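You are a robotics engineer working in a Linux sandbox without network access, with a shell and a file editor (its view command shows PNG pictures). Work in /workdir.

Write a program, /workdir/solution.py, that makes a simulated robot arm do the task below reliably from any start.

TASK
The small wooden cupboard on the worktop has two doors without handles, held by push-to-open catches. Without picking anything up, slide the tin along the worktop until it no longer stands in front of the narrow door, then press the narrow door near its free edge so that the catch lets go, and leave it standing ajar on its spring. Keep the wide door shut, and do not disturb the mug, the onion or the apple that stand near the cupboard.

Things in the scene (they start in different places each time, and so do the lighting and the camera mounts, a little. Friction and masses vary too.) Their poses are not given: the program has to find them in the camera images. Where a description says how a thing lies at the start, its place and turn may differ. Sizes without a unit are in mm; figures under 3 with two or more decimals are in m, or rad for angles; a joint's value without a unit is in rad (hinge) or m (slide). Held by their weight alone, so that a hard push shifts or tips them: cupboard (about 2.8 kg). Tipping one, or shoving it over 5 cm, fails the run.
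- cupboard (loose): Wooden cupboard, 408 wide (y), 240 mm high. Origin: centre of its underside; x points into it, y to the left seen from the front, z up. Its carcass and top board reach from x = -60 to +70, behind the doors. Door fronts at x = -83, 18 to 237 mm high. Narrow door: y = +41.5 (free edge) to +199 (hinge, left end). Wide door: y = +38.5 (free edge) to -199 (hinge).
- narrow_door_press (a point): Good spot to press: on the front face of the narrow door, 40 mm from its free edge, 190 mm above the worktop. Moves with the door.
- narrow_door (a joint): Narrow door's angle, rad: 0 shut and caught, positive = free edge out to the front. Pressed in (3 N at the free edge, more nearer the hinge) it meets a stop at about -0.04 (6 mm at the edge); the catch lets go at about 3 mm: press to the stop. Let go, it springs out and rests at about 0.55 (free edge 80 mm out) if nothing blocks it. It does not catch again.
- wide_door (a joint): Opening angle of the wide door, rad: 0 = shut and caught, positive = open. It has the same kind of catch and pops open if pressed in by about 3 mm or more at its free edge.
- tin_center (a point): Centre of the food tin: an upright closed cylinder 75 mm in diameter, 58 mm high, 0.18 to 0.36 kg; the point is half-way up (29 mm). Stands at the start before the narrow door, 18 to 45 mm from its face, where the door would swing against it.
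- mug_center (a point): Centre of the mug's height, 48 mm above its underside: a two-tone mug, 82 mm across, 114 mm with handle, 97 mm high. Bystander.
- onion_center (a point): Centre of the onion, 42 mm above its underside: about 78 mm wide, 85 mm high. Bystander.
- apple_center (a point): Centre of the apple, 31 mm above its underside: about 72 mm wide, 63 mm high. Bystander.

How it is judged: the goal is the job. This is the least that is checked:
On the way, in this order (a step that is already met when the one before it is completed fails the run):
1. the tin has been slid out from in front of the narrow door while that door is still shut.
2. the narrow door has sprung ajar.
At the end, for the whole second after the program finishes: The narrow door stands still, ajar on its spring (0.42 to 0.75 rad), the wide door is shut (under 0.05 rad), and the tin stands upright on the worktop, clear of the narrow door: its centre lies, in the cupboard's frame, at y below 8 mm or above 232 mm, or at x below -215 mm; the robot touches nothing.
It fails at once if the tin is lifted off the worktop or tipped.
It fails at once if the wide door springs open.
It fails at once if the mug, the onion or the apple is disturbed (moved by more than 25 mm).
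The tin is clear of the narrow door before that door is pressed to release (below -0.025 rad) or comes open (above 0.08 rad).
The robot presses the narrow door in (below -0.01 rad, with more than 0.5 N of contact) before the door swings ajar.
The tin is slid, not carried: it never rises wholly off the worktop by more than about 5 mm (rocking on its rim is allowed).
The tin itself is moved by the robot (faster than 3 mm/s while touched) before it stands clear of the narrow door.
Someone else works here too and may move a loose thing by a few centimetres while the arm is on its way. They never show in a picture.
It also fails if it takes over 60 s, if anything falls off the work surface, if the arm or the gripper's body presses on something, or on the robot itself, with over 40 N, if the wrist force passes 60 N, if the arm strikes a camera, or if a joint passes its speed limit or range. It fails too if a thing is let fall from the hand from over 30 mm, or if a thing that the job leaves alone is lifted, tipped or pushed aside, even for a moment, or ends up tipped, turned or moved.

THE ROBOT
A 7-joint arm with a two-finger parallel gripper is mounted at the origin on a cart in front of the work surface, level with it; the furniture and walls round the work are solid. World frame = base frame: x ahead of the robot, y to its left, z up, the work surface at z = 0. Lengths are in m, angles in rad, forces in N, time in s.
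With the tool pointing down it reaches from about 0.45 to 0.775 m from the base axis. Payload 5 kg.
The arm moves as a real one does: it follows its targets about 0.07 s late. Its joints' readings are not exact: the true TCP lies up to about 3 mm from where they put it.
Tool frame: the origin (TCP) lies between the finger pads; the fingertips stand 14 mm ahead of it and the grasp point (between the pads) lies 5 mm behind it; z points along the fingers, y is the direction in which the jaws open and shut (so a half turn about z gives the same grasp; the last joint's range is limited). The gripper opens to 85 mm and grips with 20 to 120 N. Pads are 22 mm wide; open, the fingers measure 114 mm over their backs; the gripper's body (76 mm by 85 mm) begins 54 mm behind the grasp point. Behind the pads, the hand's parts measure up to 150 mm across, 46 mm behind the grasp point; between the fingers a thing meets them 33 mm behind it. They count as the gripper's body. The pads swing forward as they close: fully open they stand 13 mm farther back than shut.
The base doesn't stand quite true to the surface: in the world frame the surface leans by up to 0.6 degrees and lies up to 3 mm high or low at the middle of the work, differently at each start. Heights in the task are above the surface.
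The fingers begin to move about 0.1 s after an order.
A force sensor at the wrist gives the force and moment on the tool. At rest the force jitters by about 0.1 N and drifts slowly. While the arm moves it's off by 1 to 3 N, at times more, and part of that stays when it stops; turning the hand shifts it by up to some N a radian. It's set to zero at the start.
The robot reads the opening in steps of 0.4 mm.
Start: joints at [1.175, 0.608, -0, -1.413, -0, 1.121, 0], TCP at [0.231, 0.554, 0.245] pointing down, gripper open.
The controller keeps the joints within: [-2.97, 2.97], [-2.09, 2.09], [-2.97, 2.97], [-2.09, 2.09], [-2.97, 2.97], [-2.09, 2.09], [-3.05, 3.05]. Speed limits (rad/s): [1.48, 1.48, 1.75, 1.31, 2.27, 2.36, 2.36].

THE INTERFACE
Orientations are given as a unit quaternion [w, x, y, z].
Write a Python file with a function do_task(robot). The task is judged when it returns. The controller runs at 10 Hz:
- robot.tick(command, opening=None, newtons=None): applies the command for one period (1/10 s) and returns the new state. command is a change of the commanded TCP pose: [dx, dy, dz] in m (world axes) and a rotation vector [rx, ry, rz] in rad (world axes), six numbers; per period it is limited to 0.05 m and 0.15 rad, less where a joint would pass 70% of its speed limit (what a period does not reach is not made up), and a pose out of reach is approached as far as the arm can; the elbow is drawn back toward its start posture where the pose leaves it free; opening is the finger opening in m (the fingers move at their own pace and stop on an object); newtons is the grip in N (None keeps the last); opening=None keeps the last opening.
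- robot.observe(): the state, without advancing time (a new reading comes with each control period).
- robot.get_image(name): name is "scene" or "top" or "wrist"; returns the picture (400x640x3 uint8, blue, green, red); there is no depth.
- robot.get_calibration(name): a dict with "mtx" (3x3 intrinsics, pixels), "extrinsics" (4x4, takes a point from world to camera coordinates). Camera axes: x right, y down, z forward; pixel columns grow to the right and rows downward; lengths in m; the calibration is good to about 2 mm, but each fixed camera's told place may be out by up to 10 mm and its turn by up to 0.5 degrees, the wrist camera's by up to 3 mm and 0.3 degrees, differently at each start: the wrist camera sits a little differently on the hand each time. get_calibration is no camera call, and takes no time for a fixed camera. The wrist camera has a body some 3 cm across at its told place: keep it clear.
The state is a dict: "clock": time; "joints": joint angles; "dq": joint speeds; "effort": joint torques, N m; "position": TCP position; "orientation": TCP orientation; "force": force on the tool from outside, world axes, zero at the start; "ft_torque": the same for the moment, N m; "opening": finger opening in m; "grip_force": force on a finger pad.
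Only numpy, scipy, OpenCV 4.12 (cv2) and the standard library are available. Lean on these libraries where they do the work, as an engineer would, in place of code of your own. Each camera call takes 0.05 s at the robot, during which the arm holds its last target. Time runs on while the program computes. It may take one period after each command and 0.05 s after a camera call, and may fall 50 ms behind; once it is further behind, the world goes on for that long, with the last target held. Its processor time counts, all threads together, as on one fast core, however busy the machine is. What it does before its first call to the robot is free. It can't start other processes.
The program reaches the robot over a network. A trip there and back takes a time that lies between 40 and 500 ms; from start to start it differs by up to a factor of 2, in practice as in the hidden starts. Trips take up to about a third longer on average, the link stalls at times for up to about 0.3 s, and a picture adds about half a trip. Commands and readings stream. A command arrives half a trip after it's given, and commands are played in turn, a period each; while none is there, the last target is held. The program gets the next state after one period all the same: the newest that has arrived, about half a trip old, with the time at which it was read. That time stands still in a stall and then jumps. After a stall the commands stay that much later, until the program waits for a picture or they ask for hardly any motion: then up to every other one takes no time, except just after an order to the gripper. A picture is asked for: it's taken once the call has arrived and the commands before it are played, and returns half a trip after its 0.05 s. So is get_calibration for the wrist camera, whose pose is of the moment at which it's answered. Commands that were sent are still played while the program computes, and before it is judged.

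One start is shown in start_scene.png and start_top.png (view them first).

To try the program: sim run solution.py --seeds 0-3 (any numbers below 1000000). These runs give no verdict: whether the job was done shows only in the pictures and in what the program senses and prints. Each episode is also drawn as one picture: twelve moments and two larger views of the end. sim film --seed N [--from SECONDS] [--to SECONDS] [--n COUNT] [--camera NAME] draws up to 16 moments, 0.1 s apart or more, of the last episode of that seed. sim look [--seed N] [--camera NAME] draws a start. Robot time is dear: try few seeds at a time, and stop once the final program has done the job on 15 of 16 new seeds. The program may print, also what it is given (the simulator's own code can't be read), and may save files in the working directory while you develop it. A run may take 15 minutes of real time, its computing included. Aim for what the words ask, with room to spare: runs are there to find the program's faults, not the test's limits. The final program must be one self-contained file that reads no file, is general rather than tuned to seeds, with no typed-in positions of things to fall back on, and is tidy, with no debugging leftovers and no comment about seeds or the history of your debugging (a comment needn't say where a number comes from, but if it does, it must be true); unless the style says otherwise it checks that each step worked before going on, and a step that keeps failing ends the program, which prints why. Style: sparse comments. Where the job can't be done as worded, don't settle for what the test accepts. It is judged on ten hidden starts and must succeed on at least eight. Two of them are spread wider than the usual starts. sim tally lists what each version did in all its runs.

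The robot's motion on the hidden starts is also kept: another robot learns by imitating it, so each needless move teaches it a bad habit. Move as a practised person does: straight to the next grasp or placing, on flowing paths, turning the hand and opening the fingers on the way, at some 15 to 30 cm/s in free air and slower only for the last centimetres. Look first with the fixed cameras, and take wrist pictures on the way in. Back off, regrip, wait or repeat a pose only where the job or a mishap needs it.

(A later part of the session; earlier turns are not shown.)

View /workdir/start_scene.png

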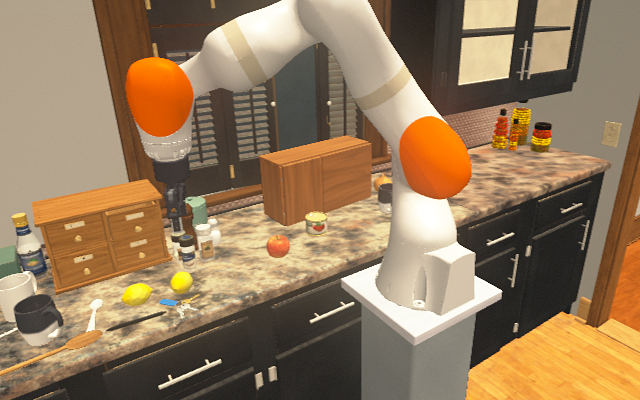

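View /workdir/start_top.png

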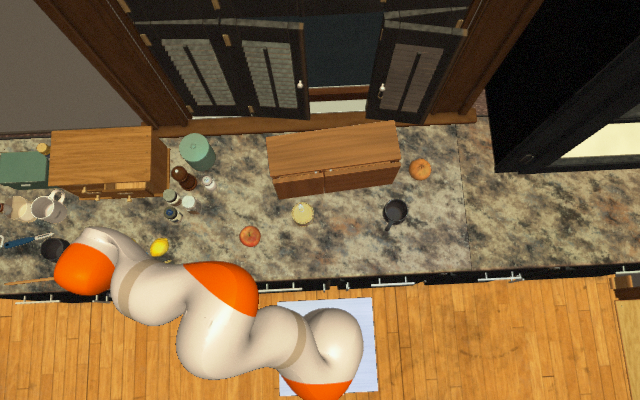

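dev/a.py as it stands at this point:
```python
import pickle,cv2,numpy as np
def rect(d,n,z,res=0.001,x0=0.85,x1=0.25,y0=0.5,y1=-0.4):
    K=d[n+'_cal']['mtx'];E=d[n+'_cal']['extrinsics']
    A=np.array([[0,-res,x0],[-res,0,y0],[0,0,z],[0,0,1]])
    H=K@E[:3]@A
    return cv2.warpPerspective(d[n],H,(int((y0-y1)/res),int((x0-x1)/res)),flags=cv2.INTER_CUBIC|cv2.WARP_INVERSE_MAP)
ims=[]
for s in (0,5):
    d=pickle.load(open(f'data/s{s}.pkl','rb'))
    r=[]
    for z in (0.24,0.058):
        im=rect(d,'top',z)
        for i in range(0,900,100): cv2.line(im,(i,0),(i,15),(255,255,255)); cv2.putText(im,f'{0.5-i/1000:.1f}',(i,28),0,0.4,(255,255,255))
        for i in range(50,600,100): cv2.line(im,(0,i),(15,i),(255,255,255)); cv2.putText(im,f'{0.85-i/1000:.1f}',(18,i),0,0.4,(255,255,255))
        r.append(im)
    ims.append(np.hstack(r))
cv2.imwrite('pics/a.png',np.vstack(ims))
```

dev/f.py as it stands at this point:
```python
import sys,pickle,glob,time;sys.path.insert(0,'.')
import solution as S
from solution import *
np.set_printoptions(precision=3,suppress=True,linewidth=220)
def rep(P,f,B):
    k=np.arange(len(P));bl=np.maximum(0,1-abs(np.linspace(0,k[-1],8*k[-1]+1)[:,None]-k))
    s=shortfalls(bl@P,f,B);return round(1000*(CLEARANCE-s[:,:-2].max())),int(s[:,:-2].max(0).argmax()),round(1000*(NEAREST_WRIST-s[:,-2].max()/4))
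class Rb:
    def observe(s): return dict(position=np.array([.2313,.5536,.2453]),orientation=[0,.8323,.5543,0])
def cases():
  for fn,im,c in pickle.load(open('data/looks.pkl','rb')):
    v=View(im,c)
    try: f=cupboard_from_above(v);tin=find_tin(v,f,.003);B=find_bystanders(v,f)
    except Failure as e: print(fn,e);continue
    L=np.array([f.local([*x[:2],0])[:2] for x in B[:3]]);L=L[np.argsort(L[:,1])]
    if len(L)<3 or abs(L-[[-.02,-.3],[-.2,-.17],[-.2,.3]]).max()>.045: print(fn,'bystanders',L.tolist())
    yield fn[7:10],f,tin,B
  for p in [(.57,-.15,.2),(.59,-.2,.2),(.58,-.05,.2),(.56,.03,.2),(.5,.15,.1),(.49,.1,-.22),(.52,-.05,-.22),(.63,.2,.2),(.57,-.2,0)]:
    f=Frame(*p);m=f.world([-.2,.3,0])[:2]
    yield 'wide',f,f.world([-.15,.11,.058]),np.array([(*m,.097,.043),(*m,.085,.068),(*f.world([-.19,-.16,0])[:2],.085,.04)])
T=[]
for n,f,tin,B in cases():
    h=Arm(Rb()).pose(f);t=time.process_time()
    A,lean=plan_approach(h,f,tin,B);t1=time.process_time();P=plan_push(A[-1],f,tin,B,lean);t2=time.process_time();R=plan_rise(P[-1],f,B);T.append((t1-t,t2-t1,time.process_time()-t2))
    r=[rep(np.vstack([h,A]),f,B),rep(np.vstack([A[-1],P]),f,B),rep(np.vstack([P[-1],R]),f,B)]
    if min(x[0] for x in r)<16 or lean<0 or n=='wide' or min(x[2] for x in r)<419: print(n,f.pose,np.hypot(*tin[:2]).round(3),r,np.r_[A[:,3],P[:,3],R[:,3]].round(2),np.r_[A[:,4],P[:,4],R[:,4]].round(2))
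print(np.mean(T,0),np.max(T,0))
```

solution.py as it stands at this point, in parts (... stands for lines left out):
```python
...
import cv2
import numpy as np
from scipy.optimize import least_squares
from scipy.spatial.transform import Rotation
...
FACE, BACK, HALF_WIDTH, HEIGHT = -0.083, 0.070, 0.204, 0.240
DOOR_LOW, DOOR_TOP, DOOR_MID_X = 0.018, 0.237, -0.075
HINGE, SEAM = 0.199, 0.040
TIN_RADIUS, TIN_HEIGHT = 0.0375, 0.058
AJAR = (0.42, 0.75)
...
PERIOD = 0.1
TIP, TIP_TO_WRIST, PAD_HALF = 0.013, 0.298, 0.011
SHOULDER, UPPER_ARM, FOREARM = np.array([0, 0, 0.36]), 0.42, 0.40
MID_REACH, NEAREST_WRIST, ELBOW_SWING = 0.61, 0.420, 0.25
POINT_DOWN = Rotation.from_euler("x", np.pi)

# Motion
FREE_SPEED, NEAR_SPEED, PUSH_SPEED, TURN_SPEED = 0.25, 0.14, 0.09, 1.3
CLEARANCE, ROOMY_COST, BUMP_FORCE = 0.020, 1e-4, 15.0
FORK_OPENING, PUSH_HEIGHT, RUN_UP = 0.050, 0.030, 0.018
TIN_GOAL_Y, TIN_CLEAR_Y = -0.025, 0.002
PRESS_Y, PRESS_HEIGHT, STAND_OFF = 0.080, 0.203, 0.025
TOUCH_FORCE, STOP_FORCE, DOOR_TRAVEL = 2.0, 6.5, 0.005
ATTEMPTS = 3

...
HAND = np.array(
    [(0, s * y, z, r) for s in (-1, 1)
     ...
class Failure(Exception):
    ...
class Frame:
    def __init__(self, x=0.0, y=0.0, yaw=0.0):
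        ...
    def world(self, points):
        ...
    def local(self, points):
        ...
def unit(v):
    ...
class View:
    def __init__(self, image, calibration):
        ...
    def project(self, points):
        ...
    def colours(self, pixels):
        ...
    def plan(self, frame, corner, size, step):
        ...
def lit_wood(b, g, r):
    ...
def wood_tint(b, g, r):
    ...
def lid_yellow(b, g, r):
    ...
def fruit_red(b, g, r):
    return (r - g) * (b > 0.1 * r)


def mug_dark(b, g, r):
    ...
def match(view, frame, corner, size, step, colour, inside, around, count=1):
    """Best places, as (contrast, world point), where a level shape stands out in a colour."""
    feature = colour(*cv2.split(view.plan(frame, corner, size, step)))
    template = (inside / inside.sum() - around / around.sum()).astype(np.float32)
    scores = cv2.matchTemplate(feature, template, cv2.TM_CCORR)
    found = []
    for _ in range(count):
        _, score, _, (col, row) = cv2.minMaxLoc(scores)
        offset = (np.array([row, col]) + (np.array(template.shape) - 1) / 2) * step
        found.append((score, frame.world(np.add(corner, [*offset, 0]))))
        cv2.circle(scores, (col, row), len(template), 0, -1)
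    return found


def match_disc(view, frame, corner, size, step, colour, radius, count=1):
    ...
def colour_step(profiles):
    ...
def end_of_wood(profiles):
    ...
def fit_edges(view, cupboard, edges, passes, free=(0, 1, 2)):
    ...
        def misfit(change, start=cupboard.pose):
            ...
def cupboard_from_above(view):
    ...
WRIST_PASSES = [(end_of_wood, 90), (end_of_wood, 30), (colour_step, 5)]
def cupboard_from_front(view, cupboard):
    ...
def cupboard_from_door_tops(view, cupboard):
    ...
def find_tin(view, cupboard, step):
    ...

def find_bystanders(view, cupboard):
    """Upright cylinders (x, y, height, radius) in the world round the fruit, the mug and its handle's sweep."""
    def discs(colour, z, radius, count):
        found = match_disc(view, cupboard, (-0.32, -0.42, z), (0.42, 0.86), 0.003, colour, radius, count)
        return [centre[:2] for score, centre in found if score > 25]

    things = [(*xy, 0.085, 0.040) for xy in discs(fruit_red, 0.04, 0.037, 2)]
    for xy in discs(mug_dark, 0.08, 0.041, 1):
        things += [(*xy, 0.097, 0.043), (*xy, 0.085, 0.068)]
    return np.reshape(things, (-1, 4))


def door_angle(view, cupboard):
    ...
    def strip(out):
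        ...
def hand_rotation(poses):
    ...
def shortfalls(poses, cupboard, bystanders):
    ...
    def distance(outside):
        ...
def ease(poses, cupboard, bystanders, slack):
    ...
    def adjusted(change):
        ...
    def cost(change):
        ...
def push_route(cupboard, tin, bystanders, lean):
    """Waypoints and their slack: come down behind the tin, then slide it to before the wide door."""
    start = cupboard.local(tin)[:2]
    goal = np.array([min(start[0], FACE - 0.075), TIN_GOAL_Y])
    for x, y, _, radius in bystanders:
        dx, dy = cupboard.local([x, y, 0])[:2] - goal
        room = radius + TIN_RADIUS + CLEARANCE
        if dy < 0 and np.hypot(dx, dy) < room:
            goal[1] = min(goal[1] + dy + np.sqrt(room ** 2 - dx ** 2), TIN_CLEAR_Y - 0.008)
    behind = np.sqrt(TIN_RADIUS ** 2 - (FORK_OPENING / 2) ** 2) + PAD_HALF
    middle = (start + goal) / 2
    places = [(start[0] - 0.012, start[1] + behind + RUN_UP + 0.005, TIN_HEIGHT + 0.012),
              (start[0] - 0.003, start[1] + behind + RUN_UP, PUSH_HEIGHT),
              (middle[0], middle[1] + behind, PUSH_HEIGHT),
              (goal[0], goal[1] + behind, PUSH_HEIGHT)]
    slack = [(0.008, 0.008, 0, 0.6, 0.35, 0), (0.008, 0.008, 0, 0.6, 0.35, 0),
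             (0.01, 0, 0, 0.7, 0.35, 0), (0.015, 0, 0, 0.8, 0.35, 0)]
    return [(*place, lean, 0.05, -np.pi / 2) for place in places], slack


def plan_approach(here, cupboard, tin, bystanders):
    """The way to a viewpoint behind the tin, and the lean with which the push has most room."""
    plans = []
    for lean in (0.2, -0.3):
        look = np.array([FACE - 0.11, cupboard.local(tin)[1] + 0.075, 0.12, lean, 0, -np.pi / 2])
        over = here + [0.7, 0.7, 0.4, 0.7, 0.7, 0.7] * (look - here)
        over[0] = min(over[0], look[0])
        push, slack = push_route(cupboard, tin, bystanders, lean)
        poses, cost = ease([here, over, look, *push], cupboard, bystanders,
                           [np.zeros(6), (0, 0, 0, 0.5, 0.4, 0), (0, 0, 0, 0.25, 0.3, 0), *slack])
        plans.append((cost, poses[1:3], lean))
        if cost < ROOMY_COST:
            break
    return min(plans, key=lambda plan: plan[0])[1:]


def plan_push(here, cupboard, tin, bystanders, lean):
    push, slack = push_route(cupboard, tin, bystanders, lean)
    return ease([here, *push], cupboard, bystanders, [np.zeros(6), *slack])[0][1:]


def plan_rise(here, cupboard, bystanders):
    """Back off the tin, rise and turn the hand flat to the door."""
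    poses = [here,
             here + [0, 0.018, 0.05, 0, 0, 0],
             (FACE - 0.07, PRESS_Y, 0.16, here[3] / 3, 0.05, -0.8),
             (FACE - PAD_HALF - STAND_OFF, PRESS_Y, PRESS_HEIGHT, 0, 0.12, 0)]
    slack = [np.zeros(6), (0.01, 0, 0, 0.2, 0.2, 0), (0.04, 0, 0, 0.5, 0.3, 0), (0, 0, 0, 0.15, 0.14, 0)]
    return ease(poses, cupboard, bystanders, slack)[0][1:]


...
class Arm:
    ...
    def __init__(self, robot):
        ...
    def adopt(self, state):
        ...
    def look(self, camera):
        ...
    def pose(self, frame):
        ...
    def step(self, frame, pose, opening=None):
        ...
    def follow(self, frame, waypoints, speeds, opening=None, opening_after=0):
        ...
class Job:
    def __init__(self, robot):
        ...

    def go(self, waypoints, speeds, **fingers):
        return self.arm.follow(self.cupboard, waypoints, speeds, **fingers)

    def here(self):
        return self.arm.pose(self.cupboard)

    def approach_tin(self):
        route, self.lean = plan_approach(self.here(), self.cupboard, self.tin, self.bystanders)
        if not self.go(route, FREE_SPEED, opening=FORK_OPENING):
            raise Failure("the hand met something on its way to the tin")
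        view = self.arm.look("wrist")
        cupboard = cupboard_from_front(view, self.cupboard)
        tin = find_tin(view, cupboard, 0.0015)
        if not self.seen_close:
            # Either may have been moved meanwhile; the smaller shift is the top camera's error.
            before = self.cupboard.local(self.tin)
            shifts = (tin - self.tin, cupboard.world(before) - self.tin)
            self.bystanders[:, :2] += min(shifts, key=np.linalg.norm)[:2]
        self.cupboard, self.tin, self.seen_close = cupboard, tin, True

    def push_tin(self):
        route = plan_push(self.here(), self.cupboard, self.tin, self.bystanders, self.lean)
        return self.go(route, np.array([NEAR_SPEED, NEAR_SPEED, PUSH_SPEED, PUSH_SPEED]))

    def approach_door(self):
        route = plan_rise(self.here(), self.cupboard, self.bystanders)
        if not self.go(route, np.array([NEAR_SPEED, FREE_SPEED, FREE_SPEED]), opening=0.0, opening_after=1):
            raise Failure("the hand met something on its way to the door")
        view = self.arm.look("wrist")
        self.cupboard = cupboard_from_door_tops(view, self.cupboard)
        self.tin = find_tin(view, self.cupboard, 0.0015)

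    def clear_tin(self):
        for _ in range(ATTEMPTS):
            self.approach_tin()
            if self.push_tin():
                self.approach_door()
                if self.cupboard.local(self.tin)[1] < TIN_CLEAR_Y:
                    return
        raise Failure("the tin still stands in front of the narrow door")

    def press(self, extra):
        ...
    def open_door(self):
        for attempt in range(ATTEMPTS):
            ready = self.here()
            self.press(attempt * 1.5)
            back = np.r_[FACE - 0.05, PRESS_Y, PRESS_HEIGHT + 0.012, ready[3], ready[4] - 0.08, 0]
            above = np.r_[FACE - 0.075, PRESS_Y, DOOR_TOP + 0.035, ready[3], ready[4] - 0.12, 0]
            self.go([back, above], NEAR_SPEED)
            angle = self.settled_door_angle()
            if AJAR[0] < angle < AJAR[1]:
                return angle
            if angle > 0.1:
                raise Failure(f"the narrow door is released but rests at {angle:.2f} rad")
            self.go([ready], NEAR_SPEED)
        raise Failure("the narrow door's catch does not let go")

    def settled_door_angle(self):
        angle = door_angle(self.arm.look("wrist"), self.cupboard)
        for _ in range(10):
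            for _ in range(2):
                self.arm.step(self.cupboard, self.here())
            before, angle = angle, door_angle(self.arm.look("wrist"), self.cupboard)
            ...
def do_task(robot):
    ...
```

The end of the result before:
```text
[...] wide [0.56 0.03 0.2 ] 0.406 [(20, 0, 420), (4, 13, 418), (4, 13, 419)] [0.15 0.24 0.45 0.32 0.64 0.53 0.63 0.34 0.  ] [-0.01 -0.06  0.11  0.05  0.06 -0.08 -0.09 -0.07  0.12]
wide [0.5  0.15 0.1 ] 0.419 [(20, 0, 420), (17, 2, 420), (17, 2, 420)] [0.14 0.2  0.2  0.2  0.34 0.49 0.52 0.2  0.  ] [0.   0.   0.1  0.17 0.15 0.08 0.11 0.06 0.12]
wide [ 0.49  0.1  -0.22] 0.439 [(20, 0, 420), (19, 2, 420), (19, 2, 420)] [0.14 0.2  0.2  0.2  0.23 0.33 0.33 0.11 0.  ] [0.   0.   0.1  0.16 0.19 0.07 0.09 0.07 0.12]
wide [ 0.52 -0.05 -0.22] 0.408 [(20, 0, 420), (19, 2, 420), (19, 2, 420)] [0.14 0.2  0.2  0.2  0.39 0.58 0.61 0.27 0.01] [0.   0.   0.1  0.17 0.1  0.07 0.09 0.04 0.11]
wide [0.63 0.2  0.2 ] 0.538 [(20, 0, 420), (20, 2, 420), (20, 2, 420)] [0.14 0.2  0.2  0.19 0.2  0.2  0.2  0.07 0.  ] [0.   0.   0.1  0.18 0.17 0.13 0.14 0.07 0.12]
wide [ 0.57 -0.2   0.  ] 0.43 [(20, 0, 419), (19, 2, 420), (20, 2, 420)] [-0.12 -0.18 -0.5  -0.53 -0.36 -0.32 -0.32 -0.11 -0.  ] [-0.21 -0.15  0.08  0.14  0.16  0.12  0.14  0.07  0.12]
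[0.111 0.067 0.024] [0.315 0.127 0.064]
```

```bash
cd /workdir; python3 - <<'E'
s=open('solution.py').read()
def sub(a,b,new):
    global s
    i=s.index(a);j=s.index(b,i);s=s[:i]+new+s[j:]
sub("    slack = [(0.008, 0.008","def plan_approach",'''    sway = 0.6 if lean > 0 else 0.25
    slack = [(0.008, 0.008, 0, sway, 0.35, 0)] * 2 + [(0.01, 0, 0, sway, 0.35, 0), (0.015, 0, 0, sway, 0.35, 0)]
    return [(*place, lean, 0.05, -np.pi / 2) for place in places], slack


''')
sub("    return ease([here, *push]","def plan_rise",'''    route = ease([here, *push], cupboard, bystanders, [np.zeros(6), *slack])[0][1:]
    # Leaning over the tin, the fingers meet its rim before their tips would.
    route[:, 1] += np.maximum(0, -np.tan(route[:, 3])) * (TIN_HEIGHT - PUSH_HEIGHT)
    return route


''')
s=s.replace("0.020, 1e-4, 15.0","0.020, 2e-4, 15.0")
open('solution.py','w').write(s)
import cv2,numpy as np
cv2.imwrite('pics/a.png',np.hstack([cv2.resize(cv2.imread(f'looks/t{k}.png')[100:320,170:450],None,fx=3,fy=3) for k in (151,165)]))
E
python3 dev/f.py
```

View /workdir/pics/a.png

```text
103 [0.572 0.004 0.1  ] 0.426 [(20, 0, 420), (13, 2, 420), (13, 2, 420)] [0.14 0.22 0.31 0.37 0.49 0.46 0.57 0.25 0.  ] [-0.   -0.02  0.11  0.15  0.09 -0.    0.01  0.    0.12]
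107 [ 0.593 -0.085  0.058] 0.435 [(20, 0, 420), (15, 2, 420), (15, 2, 420)] [ 0.14  0.22  0.29  0.42  0.43  0.26  0.24  0.07 -0.  ] [ 0.   -0.04  0.04  0.11  0.04 -0.   -0.02  0.04  0.12]
113 [ 0.584 -0.065  0.019] 0.432 [(20, 0, 420), (4, 3, 417), (19, 2, 417)] [-0.18 -0.23 -0.35 -0.46 -0.4  -0.31 -0.41 -0.15 -0.  ] [-0.07 -0.09 -0.03  0.01  0.04  0.11  0.06  0.03  0.12]
114 [ 0.591 -0.127  0.047] 0.435 [(20, 0, 419), (14, 2, 419), (17, 2, 420)] [ 0.14  0.23  0.38  0.41  0.49  0.28  0.26  0.07 -0.  ] [-0.01 -0.04  0.05  0.1   0.03 -0.02 -0.02  0.04  0.12]
117 [ 0.562 -0.038 -0.048] 0.423 [(20, 0, 420), (13, 2, 420), (13, 2, 420)] [0.14 0.2  0.23 0.26 0.43 0.42 0.5  0.19 0.  ] [0.   0.01 0.12 0.18 0.08 0.01 0.01 0.03 0.12]
127 [0.571 0.026 0.116] 0.419 [(20, 0, 420), (14, 2, 420), (14, 2, 420)] [0.14 0.2  0.21 0.24 0.4  0.46 0.54 0.23 0.  ] [0.   0.   0.06 0.14 0.07 0.01 0.01 0.02 0.12]
129 [ 0.59  -0.152  0.109] 0.432 [(20, 0, 419), (17, 2, 414), (20, 2, 420)] [-0.19 -0.28 -0.42 -0.49 -0.31 -0.3  -0.3  -0.1  -0.  ] [-0.18 -0.14  0.05  0.12  0.18  0.12  0.14  0.07  0.12]
130 [ 0.564 -0.091 -0.035] 0.42 [(20, 0, 420), (13, 2, 419), (13, 2, 419)] [0.14 0.22 0.33 0.37 0.6  0.53 0.65 0.29 0.  ] [-0.   -0.03  0.11  0.14  0.08 -0.   -0.01 -0.01  0.12]
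132 [ 0.59  -0.055  0.105] 0.436 [(20, 0, 420), (11, 2, 420), (11, 2, 420)] [ 0.14  0.22  0.37  0.47  0.48  0.29  0.28  0.08 -0.  ] [-0.   -0.04  0.11  0.19  0.06 -0.02 -0.05  0.    0.12]
138 [ 0.584 -0.122  0.122] 0.431 [(20, 0, 419), (16, 2, 413), (20, 2, 420)] [-0.2  -0.31 -0.55 -0.55 -0.39 -0.28 -0.28 -0.09 -0.  ] [-0.19 -0.15  0.08  0.14  0.2   0.12  0.14  0.07  0.12]
142 [ 0.581 -0.102  0.129] 0.418 [(20, 0, 420), (13, 2, 414), (20, 2, 420)] [-0.2  -0.31 -0.54 -0.55 -0.45 -0.31 -0.31 -0.12 -0.  ] [-0.17 -0.17  0.    0.06  0.15  0.12  0.14  0.05  0.12]
149 [ 0.59  -0.136  0.058] 0.436 [(20, 0, 419), (13, 2, 419), (19, 2, 420)] [ 0.18  0.26  0.42  0.36  0.13  0.05  0.01  0.   -0.  ] [-0.06 -0.08  0.01  0.01 -0.01  0.07  0.05  0.07  0.12]
looks/t151.png bystanders [[-0.020000000000000056, -0.288], [-0.18199999999999997, -0.17399999999999996], [-0.18199999999999997, -0.17399999999999996]]
looks/t165.png bystanders [[-0.017000000000000036, -0.29400000000000004], [-0.18200000000000002, -0.16499999999999998], [-0.257, 0.3870000000000001]]
168 [ 0.595 -0.054  0.081] 0.437 [(20, 0, 420), (13, 2, 419), (13, 2, 420)] [0.14 0.21 0.25 0.36 0.41 0.29 0.32 0.11 0.  ] [-0.   -0.01  0.08  0.15  0.07  0.02 -0.01  0.04  0.12]
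169 [ 0.586 -0.062  0.048] 0.422 [(20, 0, 420), (15, 2, 420), (15, 2, 420)] [0.14 0.22 0.23 0.28 0.39 0.43 0.5  0.19 0.  ] [-0.   -0.02  0.03  0.07  0.04  0.01 -0.01  0.02  0.12]
172 [ 0.569 -0.085 -0.071] 0.423 [(20, 0, 420), (15, 2, 420), (15, 2, 420)] [0.14 0.2  0.18 0.25 0.4  0.44 0.51 0.21 0.  ] [0.   0.   0.07 0.13 0.07 0.01 0.01 0.02 0.12]
176 [ 0.581 -0.019  0.103] 0.431 [(20, 0, 420), (15, 2, 420), (15, 2, 420)] [0.14 0.22 0.32 0.46 0.5  0.46 0.53 0.22 0.  ] [-0.   -0.02  0.11  0.2   0.09 -0.01 -0.01 -0.    0.12]
wide [ 0.57 -0.15  0.2 ] 0.408 [(17, 12, 419), (18, 2, 412), (20, 2, 420)] [-0.46 -0.38 -0.47 -0.49 -0.32 -0.3  -0.3  -0.1   0.  ] [-0.28 -0.16  0.03  0.09  0.17  0.12  0.14  0.07  0.12]
wide [ 0.59 -0.2   0.2 ] 0.438 [(20, 0, 420), (16, 2, 416), (20, 2, 420)] [-0.06  0.06 -0.21 -0.28 -0.01  0.13  0.11  0.04 -0.  ] [-0.25 -0.2   0.01  0.11  0.1   0.15  0.14  0.07  0.12]
wide [ 0.58 -0.05  0.2 ] 0.412 [(20, 0, 420), (14, 2, 413), (19, 2, 419)] [-0.23 -0.32 -0.54 -0.55 -0.46 -0.31 -0.34 -0.18 -0.  ] [-0.19 -0.17 -0.01  0.05  0.14  0.12  0.12  0.03  0.12]
wide [0.56 0.03 0.2 ] 0.406 [(20, 0, 420), (4, 13, 418), (4, 13, 419)] [0.15 0.24 0.45 0.32 0.64 0.53 0.63 0.34 0.  ] [-0.01 -0.06  0.1   0.05  0.06 -0.08 -0.09 -0.07  0.12]
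wide [0.5  0.15 0.1 ] 0.419 [(20, 0, 420), (16, 2, 420), (16, 2, 420)] [0.14 0.2  0.2  0.2  0.35 0.47 0.5  0.2  0.  ] [0.   0.   0.1  0.17 0.16 0.05 0.09 0.05 0.12]
wide [ 0.49  0.1  -0.22] 0.439 [(20, 0, 420), (18, 2, 420), (18, 2, 420)] [0.14 0.2  0.2  0.2  0.22 0.33 0.33 0.11 0.  ] [0.   0.   0.1  0.16 0.19 0.06 0.09 0.06 0.12]
wide [ 0.52 -0.05 -0.22] 0.408 [(20, 0, 420), (16, 2, 420), (16, 2, 420)] [0.14 0.2  0.2  0.2  0.38 0.54 0.59 0.25 0.01] [0.   0.   0.1  0.17 0.09 0.05 0.07 0.03 0.11]
wide [0.63 0.2  0.2 ] 0.538 [(20, 0, 420), (20, 2, 420), (20, 2, 420)] [0.14 0.2  0.2  0.19 0.2  0.2  0.2  0.07 0.  ] [0.   0.   0.1  0.18 0.17 0.13 0.14 0.07 0.12]
wide [ 0.57 -0.2   0.  ] 0.43 [(20, 0, 419), (18, 2, 415), (20, 2, 420)] [-0.15 -0.17 -0.43 -0.46 -0.3  -0.3  -0.3  -0.1  -0.  ] [-0.22 -0.15  0.04  0.1   0.17  0.12  0.14  0.07  0.12]
[0.112 0.073 0.028] [0.328 0.218 0.079]
```

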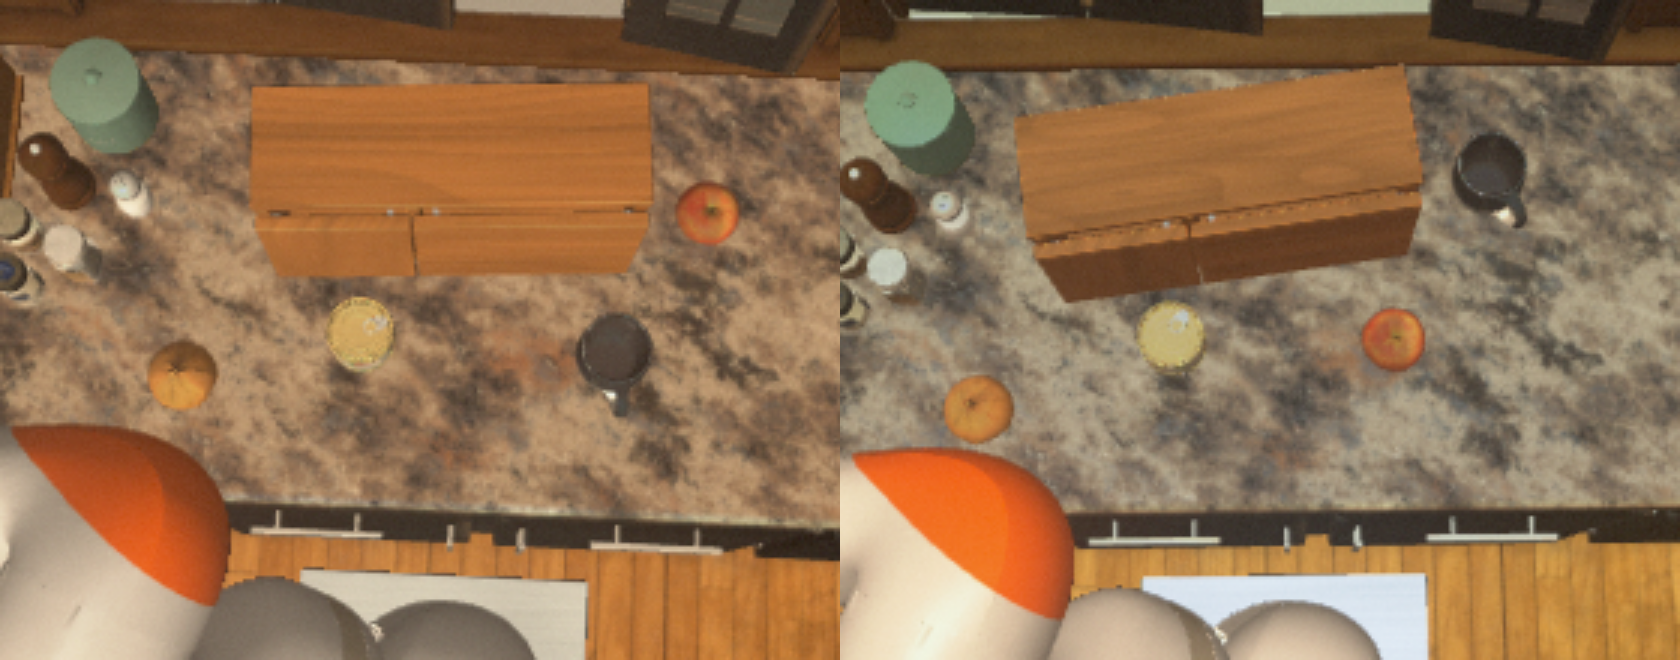

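```bash
cd /workdir; python3 - <<'E'
s=open('solution.py').read()
def sub(a,b,new):
    global s
    i=s.index(a);j=s.index(b,i);s=s[:i]+new+s[j:]
sub("    route = ease([here, *push]","def plan_rise",'''    return ease([here, *push], cupboard, bystanders, [np.zeros(6), *slack])[0][1:]


''')
s=s.replace("sway = 0.6 if lean > 0 else 0.25","sway = 0.45 if lean > 0 else 0.2")
s=s.replace("for lean in (0.2, -0.3):","for lean in (0.27, -0.36):")
s=s.replace("""(FORK_OPENING / 2) ** 2) + PAD_HALF
""","""(FORK_OPENING / 2) ** 2) + PAD_HALF
    # Leaning over the tin, the fingers meet its rim before their tips would.
    behind += max(0, -np.tan(lean)) * (TIN_HEIGHT - PUSH_HEIGHT)
""")
s=s.replace("return (r - g) * (b > 0.1 * r)","return np.minimum(250 * (r - g) / (r + g + 60), 60)")
s=s.replace("if score > 25]","if score > 16]").replace("0.04, 0.037, 2)","0.04, 0.037, 3)")
s=s.replace("(col, row), len(template), 0, -1)","(col, row), len(template) * 2 // 3, 0, -1)")
open('solution.py','w').write(s)
E
sed -i 's/    L=np.array(\[f.local(\[\*x\[:2\],0\])\[:2\] for x in B\[:3\]\]).*/    L=np.array([f.local([*x[:2],0])[:2] for x in B[:-1]]);L=L[np.argsort(L[:,1])]/; s/if len(L)<3 or/if len(L)!=3 or/; s/L.tolist()/L.round(2).tolist()/' dev/f.py
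python3 dev/f.py | cut -c1-150
cat > dev/wrap.py <<'E'

import pickle as _pk
_do=do_task
class _R:
    def __init__(s,r): s.r=r;s.log=[];s.pics=[];s.marks=[]
    def observe(s): return s.r.observe()
    def tick(s,c,o=None,n=None):
        st=s.r.tick(c,o,n);s.log.append((np.array(c),st));return st
    def get_image(s,n):
        im=s.r.get_image(n);s.pics.append([n,im,None,len(s.log)]);return im
    def get_calibration(s,n):
        c=s.r.get_calibration(n);s.pics[-1][2]=c;return c
def do_task(robot):
    np.set_printoptions(precision=3,suppress=True,linewidth=200)
    R=_R(robot)
    def hook(name):
        f=getattr(Job,name)
        def g(self,*a,**k):
            n=len(R.log);r=f(self,*a,**k)
            R.marks.append((name,n,len(R.log),self.cupboard.pose,self.tin,self.here()))
            F=max([np.linalg.norm(x[1]['force']) for x in R.log[n:]]+[0])
            print(f"{name:13s} t={robot.observe()['clock']:.1f}",self.cupboard.pose,'tin',self.tin[:2],self.cupboard.local(self.tin)[:2],'hand',self.here(),f'F {F:.1f}',r)
            return r
        setattr(Job,name,g)
    for n in ('__init__','approach_tin','push_tin','approach_door','press','settled_door_angle'): hook(n)
    try: _do(R)
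    finally:
        k=int(abs(R.pics[0][2]['extrinsics'][0,3])*1e7)%100000
        _pk.dump((R.log,R.pics,R.marks),open(f'/workdir/data/r{k}.pkl','wb'));print('saved',k)
E
cat > dev/run.sh <<'E'
cd /workdir; cat solution.py dev/wrap.py > dev/logged.py; sim run dev/logged.py --seeds $1 | tee dev/last.log
python3 - <<'P'
import re,os
for s,k in re.findall(r'seed (\d+):.*?saved (\d+)',open('dev/last.log').read(),re.S): os.rename(f'data/r{k}.pkl',f'data/run{s}.pkl')
P
E
bash dev/run.sh 0-1
```

```text
looks/t101.png bystanders [[-0.03, -0.31], [-0.18, -0.18], [-0.2, 0.29], [-0.03, 0.39]]
looks/t106.png bystanders [[-0.02, -0.3], [-0.2, -0.19], [-0.06, 0.17], [-0.17, 0.3]]
107 [ 0.593 -0.085  0.058] 0.435 [(20, 0, 420), (12, 2, 419), (13, 2, 420)] [ 0.19  0.28  0.31  0.38  0.39  0.3   0.3   0.1  -0.  ] [ 0.   -0.03  0.05
looks/t108.png bystanders [[-0.04, -0.3], [-0.2, -0.17], [-0.22, 0.28], [-0.01, 0.39]]
looks/t109.png bystanders [[-0.02, -0.31], [-0.2, -0.16], [-0.19, 0.29], [0.0, 0.35]]
looks/t111.png bystanders [[-0.04, -0.29], [-0.2, -0.18], [-0.06, -0.17], [-0.22, 0.28]]
looks/t112.png bystanders [[-0.04, -0.3], [-0.2, -0.17], [-0.06, -0.17], [-0.18, 0.31]]
113 [ 0.584 -0.065  0.019] 0.432 [(20, 0, 420), (8, 3, 420), (18, 2, 420)] [ 0.18  0.23 -0.05 -0.02  0.43  0.53  0.57  0.23  0.  ] [-0.01 -0.11  0.02 
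looks/t118.png bystanders [[-0.02, -0.31], [-0.2, -0.17], [-0.19, 0.3], [0.03, 0.34]]
looks/t126.png bystanders [[-0.05, -0.29], [-0.19, -0.19], [-0.21, 0.32], [-0.27, 0.35]]
129 [ 0.59  -0.152  0.109] 0.432 [(20, 0, 419), (17, 2, 420), (20, 2, 420)] [-0.19 -0.26 -0.45 -0.54 -0.37 -0.36 -0.36 -0.12  0.  ] [-0.18 -0.14  0.04
looks/t132.png bystanders [[-0.0, -0.3], [-0.18, -0.18], [-0.06, 0.17], [-0.21, 0.32]]
132 [ 0.59  -0.055  0.105] 0.436 [(20, 0, 420), (9, 1, 420), (18, 2, 420)] [0.19 0.28 0.38 0.56 0.62 0.6  0.63 0.26 0.  ] [-0.   -0.01  0.11  0.23  0.
looks/t134.png bystanders [[-0.05, -0.29], [-0.2, -0.18], [-0.06, 0.17], [-0.22, 0.29]]
134 [ 0.61  -0.057  0.076] 0.45 [(20, 0, 420), (14, 1, 420), (19, 2, 420)] [0.19 0.27 0.27 0.31 0.36 0.35 0.36 0.12 0.  ] [0.   0.   0.06 0.2  0.12 0.
135 [ 0.6   -0.15   0.134] 0.435 [(20, 0, 419), (15, 2, 420), (19, 2, 420)] [ 0.22  0.37  0.38  0.15  0.13  0.17  0.16  0.06 -0.  ] [-0.09 -0.12 -0.06
138 [ 0.584 -0.122  0.122] 0.431 [(20, 0, 419), (14, 2, 420), (20, 12, 420)] [-0.24 -0.37 -0.56 -0.56 -0.43 -0.31 -0.31 -0.1   0.  ] [-0.2  -0.14  0.0
142 [ 0.581 -0.102  0.129] 0.418 [(20, 0, 420), (9, 2, 419), (19, 2, 420)] [-0.25 -0.36 -0.46 -0.49 -0.48 -0.36 -0.36 -0.12 -0.  ] [-0.21 -0.16 -0.03 
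looks/t147.png bystanders [[-0.05, -0.29], [-0.2, -0.17], [-0.22, 0.29], [-0.02, 0.39]]
149 [ 0.59  -0.136  0.058] 0.436 [(20, 0, 420), (13, 2, 420), (18, 2, 420)] [ 0.2   0.31  0.46  0.6   0.44  0.17  0.16  0.03 -0.  ] [-0.02 -0.09  0.03
150 [ 0.546  0.004 -0.056] 0.425 [(20, 0, 420), (13, 2, 420), (13, 2, 420)] [0.19 0.27 0.27 0.29 0.43 0.42 0.51 0.21 0.  ] [0.   0.01 0.12 0.19 0.14 0
looks/t151.png bystanders [[-0.02, -0.29], [-0.18, -0.17]]
looks/t154.png bystanders [[-0.0, -0.3], [-0.18, -0.18], [-0.19, 0.3], [0.01, 0.36]]
looks/t155.png bystanders [[-0.01, -0.29], [-0.2, -0.18], [-0.21, 0.28], [-0.02, 0.37]]
looks/t159.png bystanders [[-0.02, -0.29], [-0.21, -0.18], [-0.21, 0.31], [-0.0, 0.39]]
looks/t164.png bystanders [[-0.02, -0.29], [-0.21, -0.19], [-0.06, -0.17], [-0.22, 0.32]]
looks/t165.png bystanders [[-0.02, -0.29], [-0.18, -0.16], [-0.19, 0.3], [-0.25, 0.39]]
176 [ 0.581 -0.019  0.103] 0.431 [(20, 0, 420), (11, 2, 420), (11, 2, 420)] [0.19 0.27 0.34 0.43 0.49 0.43 0.55 0.23 0.  ] [-0.   -0.    0.12  0.19  0
wide [ 0.57 -0.15  0.2 ] 0.408 [(19, 12, 419), (14, 2, 420), (20, 2, 420)] [-0.42 -0.41 -0.43 -0.47 -0.36 -0.36 -0.36 -0.12  0.  ] [-0.28 -0.15 -0.02 
wide [ 0.59 -0.2   0.2 ] 0.438 [(20, 0, 415), (20, 2, 420), (20, 2, 420)] [-0.38 -0.38 -0.37 -0.39 -0.36 -0.36 -0.36 -0.12 -0.  ] [-0.22 -0.09  0.1   
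wide [ 0.58 -0.05  0.2 ] 0.412 [(20, 0, 420), (13, 2, 420), (19, 2, 419)] [-0.28 -0.38 -0.56 -0.56 -0.49 -0.37 -0.37 -0.18 -0.  ] [-0.21 -0.16 -0.02  
wide [0.56 0.03 0.2 ] 0.406 [(20, 0, 420), (4, 13, 418), (4, 13, 419)] [0.19 0.29 0.41 0.33 0.6  0.53 0.67 0.37 0.  ] [-0.   -0.04  0.08  0.06  0.05 -
wide [0.5  0.15 0.1 ] 0.419 [(20, 0, 420), (18, 2, 420), (18, 2, 420)] [0.19 0.27 0.26 0.2  0.34 0.48 0.49 0.19 0.  ] [0.   0.   0.1  0.17 0.15 0.06 0
wide [ 0.49  0.1  -0.22] 0.439 [(20, 0, 420), (20, 7, 420), (20, 2, 420)] [ 0.19  0.27  0.26  0.2   0.27  0.37  0.37  0.12 -0.  ] [0.   0.   0.1  0.18
wide [ 0.52 -0.05 -0.22] 0.408 [(20, 0, 420), (16, 2, 420), (16, 2, 420)] [0.19 0.27 0.26 0.2  0.4  0.53 0.58 0.25 0.01] [0.   0.   0.1  0.17 0.1  0.0
wide [0.63 0.2  0.2 ] 0.538 [(20, 0, 420), (20, 7, 420), (20, 2, 420)] [ 0.19  0.27  0.26  0.2   0.26  0.27  0.27  0.09 -0.  ] [0.   0.   0.1  0.18 0.
wide [ 0.57 -0.2   0.  ] 0.43 [(20, 0, 419), (17, 2, 420), (20, 2, 420)] [-0.17 -0.22 -0.44 -0.48 -0.36 -0.36 -0.36 -0.12 -0.  ] [-0.23 -0.14  0.03  0
[0.099 0.064 0.024] [0.313 0.129 0.07 ]
seed 0: ran (14.24 s, 0.24 s of it while the program computed)
  peaks (forces smoothed over 0.04 s; joint_speed as a share of its limit): {'wrist_N': 7.88, 'joint_speed': 0.65}
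  printed:
    __init__      t=0.1 [ 0.567 -0.086 -0.157] tin [0.444 0.065] [-0.145  0.13 ] hand [-0.432  0.579  0.232  0.    -0.     1.332] F 0.0 None
    approach_tin  t=3.1 [ 0.564 -0.082 -0.157] tin [0.439 0.069] [-0.147  0.13 ] hand [-0.189  0.202  0.12   0.272  0.004 -1.571] F 3.1 None
    push_tin      t=6.3 [ 0.564 -0.082 -0.157] tin [0.439 0.069] [-0.147  0.13 ] hand [-0.165  0.014  0.03   0.464  0.065 -1.571] F 2.5 True
    approach_door t=8.6 [ 0.56  -0.081 -0.135] tin [ 0.396 -0.074] [-0.163 -0.016] hand [-0.113  0.081  0.203  0.003  0.12  -0.022] F 2.8 None
    press         t=10.8 [ 0.56  -0.081 -0.135] tin [ 0.396 -0.074] [-0.163 -0.016] hand [-0.083  0.08   0.203  0.003  0.12  -0.022] F 7.6 None
    settled_door_angle t=12.9 [ 0.56  -0.081 -0.135] tin [ 0.396 -0.074] [-0.163 -0.016] hand [-0.158  0.08   0.272  0.003  0.    -0.   ] F 1.2 0.55
    Done: tin at y = -16 mm, narrow door at 0.55 rad.
    saved 34976
seed 1: ran (12.91 s, 0.17 s of it while the program computed)
  peaks (forces smoothed over 0.04 s; joint_speed as a share of its limit): {'wrist_N': 7.54, 'joint_speed': 0.6}
  printed:
    __init__      t=0.1 [0.577 0.076 0.131] tin [0.408 0.154] [-0.157  0.1  ] hand [-0.28   0.519  0.232  0.    -0.     1.044] F 0.0 None
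    approach_tin  t=2.9 [0.586 0.062 0.123] tin [0.418 0.144] [-0.157  0.101] hand [-0.202  0.188  0.12   0.27   0.002 -1.563] F 2.5 None
    push_tin      t=5.7 [0.586 0.062 0.123] tin [0.418 0.144] [-0.157  0.101] hand [-0.163  0.014  0.03   0.349  0.077 -1.571] F 3.0 True
    approach_door t=8.0 [0.584 0.068 0.14 ] tin [0.426 0.024] [-0.163 -0.021] hand [-0.116  0.076  0.203  0.002  0.12  -0.018] F 3.0 None
    press         t=9.9 [0.584 0.068 0.14 ] tin [0.426 0.024] [-0.163 -0.021] hand [-0.086  0.08   0.203  0.002  0.12  -0.018] F 8.5 None
    settled_door_angle t=11.6 [0.584 0.068 0.14 ] tin [0.426 0.024] [-0.163 -0.021] hand [-0.158  0.08   0.272  0.002  0.     0.   ] F 0.7 0.54
    Done: tin at y = -22 mm, narrow door at 0.54 rad.
    saved 2586
seed 0 drawn, picture: /workdir/pics/film_16_0.png
seed 1 drawn, picture: /workdir/pics/film_16_1.png
2 run
```

View /workdir/pics/film_16_0.png

```bash
cd /workdir; cat > dev/show.py <<'E'
import sys,pickle;sys.path.insert(0,'.')
from solution import *
np.set_printoptions(precision=4,suppress=True,linewidth=200)
rows=[]
for s in sys.argv[2:]:
    log,pics,marks=pickle.load(open(f'data/run{s}.pkl','rb'))
    rows.append(np.hstack([cv2.resize(p[1],None,fx=.75,fy=.75,interpolation=cv2.INTER_AREA) for p in (pics[1:4]+pics[-1:]*4)[:4]]))
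    for m in marks:
      if m[0] in sys.argv[1].split(','):
        f=Frame(*m[3]);print(s,m[0])
        for c,st in log[m[1]:m[2]+6]:
            R=Rotation.from_quat(st['orientation'],scalar_first=True)
            print(f"{st['clock']:.2f}",f.local(st['position']+R.apply([0,0,TIP]))*1000,(st['force']@f.axes).round(1),(c[:3]@f.axes*1000).round(1))
    print([round(door_angle(View(p[1],p[2]),Frame(*marks[-1][3])),2) for p in pics[2:]])
cv2.imwrite('pics/a.png',np.vstack(rows))
E
python3 dev/show.py press 0 1
```

View /workdir/pics/a.png

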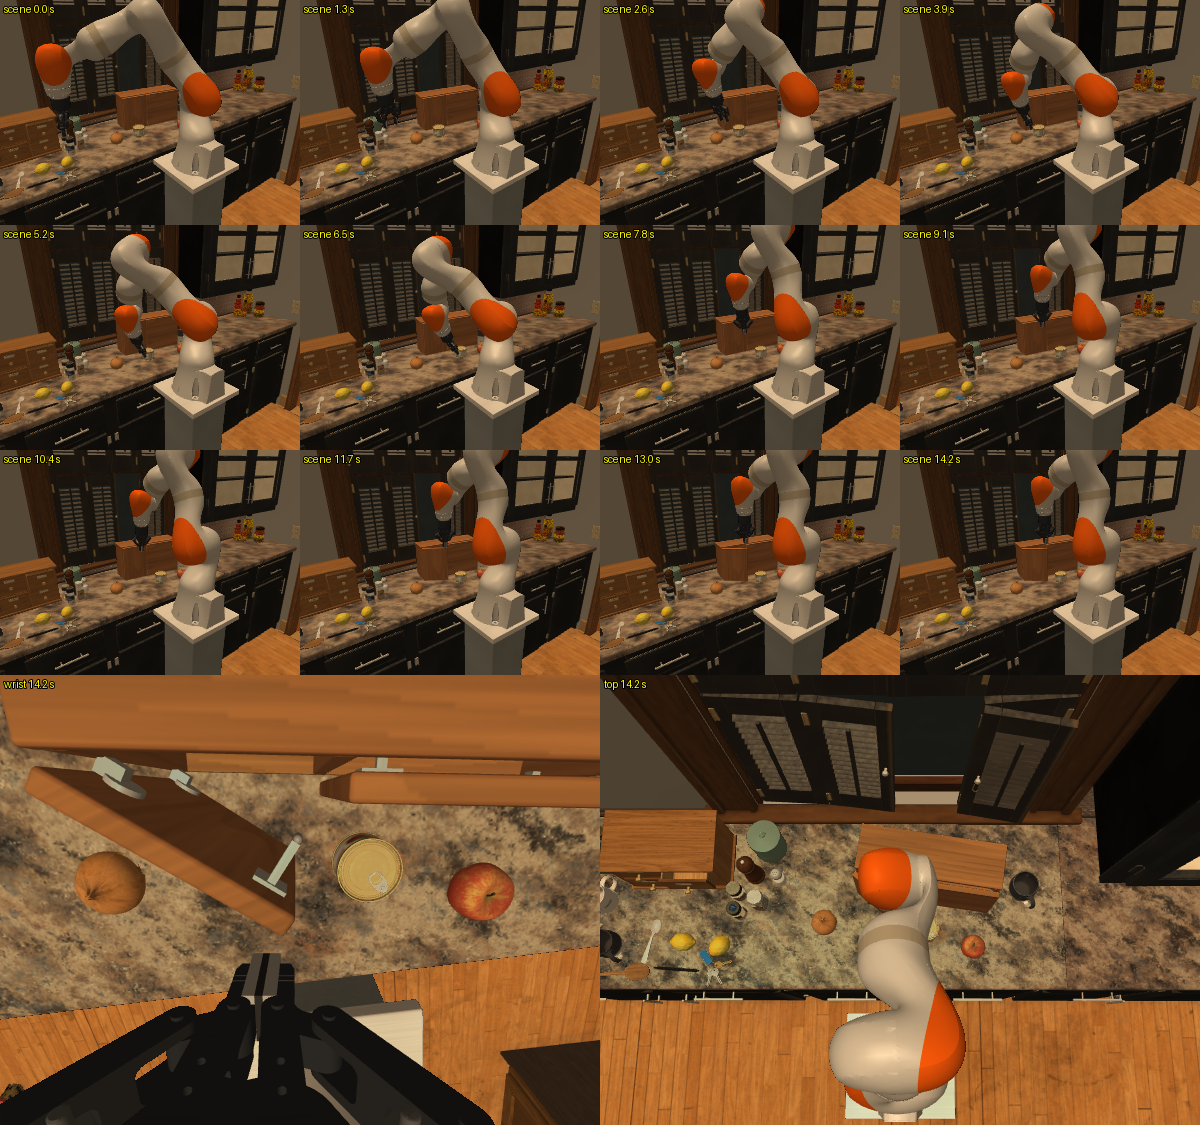

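```text
0 press
8.65 [-113.1413   81.419   202.9978] [ 0.4 -0.9 -0.3] [ 1.8 -0.2  0. ]
8.75 [-111.4971   81.2563  203.0064] [ 0.6 -0.5 -0. ] [ 3.1 -0.3  0. ]
8.85 [-108.526    80.9472  203.0108] [ 0.4 -0.5 -0.2] [ 3.6 -0.4  0. ]
8.95 [-105.0549   80.5634  203.0072] [ 0.2 -1.1 -0. ] [ 3.1 -0.3  0. ]
9.05 [-101.9901   80.2244  202.9986] [ 0.7 -1.3 -0. ] [ 1.8 -0.2  0. ]
9.15 [-100.085    80.0221  202.9938] [ 1.  -0.9  0.1] [1. 0. 0.]
9.25 [-98.9749  80.012  202.9929] [ 0.6 -0.8  0.3] [1. 0. 0.]
9.35 [-97.9726  79.9899 202.9964] [ 1.  -0.7  0.1] [ 1. -0.  0.]
9.45 [-96.9798  80.0308 202.9986] [ 0.7 -0.7  0.1] [1. 0. 0.]
9.55 [-95.9735  79.9993 202.9988] [ 0.8 -0.8 -0. ] [1. 0. 0.]
9.65 [-94.9741  79.9979 202.9994] [ 0.8 -1.2  0.1] [1. 0. 0.]
9.75 [-93.9721  79.9945 202.9991] [ 0.6 -1.2  0.1] [ 1. -0.  0.]
9.85 [-92.9701  79.9729 202.9989] [ 0.9 -0.8  0.3] [1. 0. 0.]
9.95 [-91.9784  80.0267 202.998 ] [ 0.7 -0.9  0.3] [1. 0. 0.]
10.05 [-90.9738  80.0039 202.9997] [ 0.5 -0.8  0. ] [ 1. -0.  0.]
10.15 [-90.1643  79.9778 202.9441] [-2.7 -0.8  1.8] [1. 0. 0.]
10.25 [-89.2381  79.8829 202.9288] [-3.4 -2.7  2.5] [1. 0. 0.]
10.35 [-88.2671  79.8381 202.9182] [-3.1 -3.8  2.1] [1. 0. 0.]
10.45 [-87.3323  79.8127 202.8989] [-4.1 -3.8  2.5] [ 1. -0.  0.]
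10.55 [-86.3467  79.7749 202.8917] [-4.1 -4.3  2.7] [1. 0. 0.]
10.65 [-85.3906  79.7118 202.8761] [-4.7 -3.1  3.3] [1. 0. 0.]
10.75 [-84.461   79.9244 202.8685] [-6.5 -0.6  3.9] [ 1. -0.  0.]
10.85 [-83.6544  80.0559 202.9002] [-4.9  0.5  2.6] [-1.   0.   0.2]
10.95 [-84.5765  80.0722 203.1566] [-1.9  1.1 -2.1] [-4.  0.  1.]
11.05 [-88.7339  80.0526 204.0026] [-0.8  0.8 -3.2] [-8.  0.  2.]
11.15 [-96.4459  80.0429 205.9737] [-1.   0.5 -2.4] [-11.    0.    2.7]
11.25 [-107.1823   80.0549  208.7116] [-0.6  0.7 -1.3] [-11.5   0.    3.6]
11.35 [-118.6124   80.0478  212.4237] [-1.   0.2 -1.5] [-9.8  0.   5.7]
[np.float64(-0.01), np.float64(0.56), np.float64(0.55), np.float64(0.55)]
1 press
8.07 [-115.7817   76.0986  202.9982] [-1.3 -0.   0. ] [2.1 0.5 0. ]
8.18 [-113.8102   76.5807  203.0096] [-1.1  0.   0.2] [3.8 0.9 0. ]
8.28 [-110.2449   77.4585  203.0134] [-1.4  0.1  0. ] [4.3 1.1 0. ]
8.38 [-106.0794   78.486   203.0121] [-0.8  0.   0.6] [3.8 0.9 0. ]
8.47 [-102.4005   79.3937  203.0029] [-0.2  0.3 -0.3] [2.1 0.5 0. ]
8.57 [-100.1357   79.9299  202.9943] [-0.4  0.2 -0.1] [ 1. -0.  0.]
8.68 [-98.9729  80.0087 202.9918] [-0.9  0.1 -0.1] [1. 0. 0.]
8.78 [-97.9724  80.001  202.9979] [-0.8  0.2 -0.2] [ 1. -0.  0.]
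8.88 [-96.9741  79.9997 202.9993] [-0.9  0.1  0.2] [1. 0. 0.]
8.97 [-95.9716  79.9992 203.0022] [-1.1  0.2 -0.2] [1. 0. 0.]
9.07 [-94.9711  80.002  203.0016] [-0.9 -0.  -0.1] [1. 0. 0.]
9.18 [-93.9732  80.001  203.0013] [-0.6 -0.1  0.1] [ 1. -0.  0.]
9.28 [-92.9733  80.0022 203.0013] [-0.8  0.3 -0.1] [1. 0. 0.]
9.38 [-92.0258  79.9981 202.9867] [-3.6 -0.2  0.7] [ 1. -0.  0.]
9.47 [-91.2326  79.9497 202.933 ] [-4.5 -1.   2. ] [1. 0. 0.]
9.57 [-90.2595  79.8824 202.9246] [-4.6 -1.6  2.3] [ 1. -0.  0.]
9.68 [-89.3254  79.8298 202.9008] [-5.3 -2.3  2.3] [1. 0. 0.]
9.78 [-88.3482  79.7807 202.8897] [-5.9 -3.1  2.5] [ 1. -0.  0.]
9.88 [-87.3718  79.7377 202.8771] [-7.2 -3.7  2.9] [1. 0. 0.]
9.97 [-86.6825  79.8873 202.8841] [-6.7 -0.5  2. ] [-1.1  0.   0.3]
10.07 [-87.7474  79.9198 203.1683] [-3.7 -0.1 -2.7] [-4.4  0.   1.2]
10.18 [-92.2791  80.0074 204.1621] [-2.5  1.6 -3.2] [-8.8  0.   2.3]
10.28 [-100.6392   80.0602  206.5108] [-1.8  0.6 -2. ] [-11.7   0.    3.5]
10.38 [-112.0319   80.0546  210.0812] [-1.6  1.1 -1.8] [-11.5   0.    5.4]
10.47 [-123.5711   80.0418  215.442 ] [-1.5  0.8 -2.1] [-9.3  0.   8. ]
[np.float64(-0.01), np.float64(0.54), np.float64(0.54)]
```

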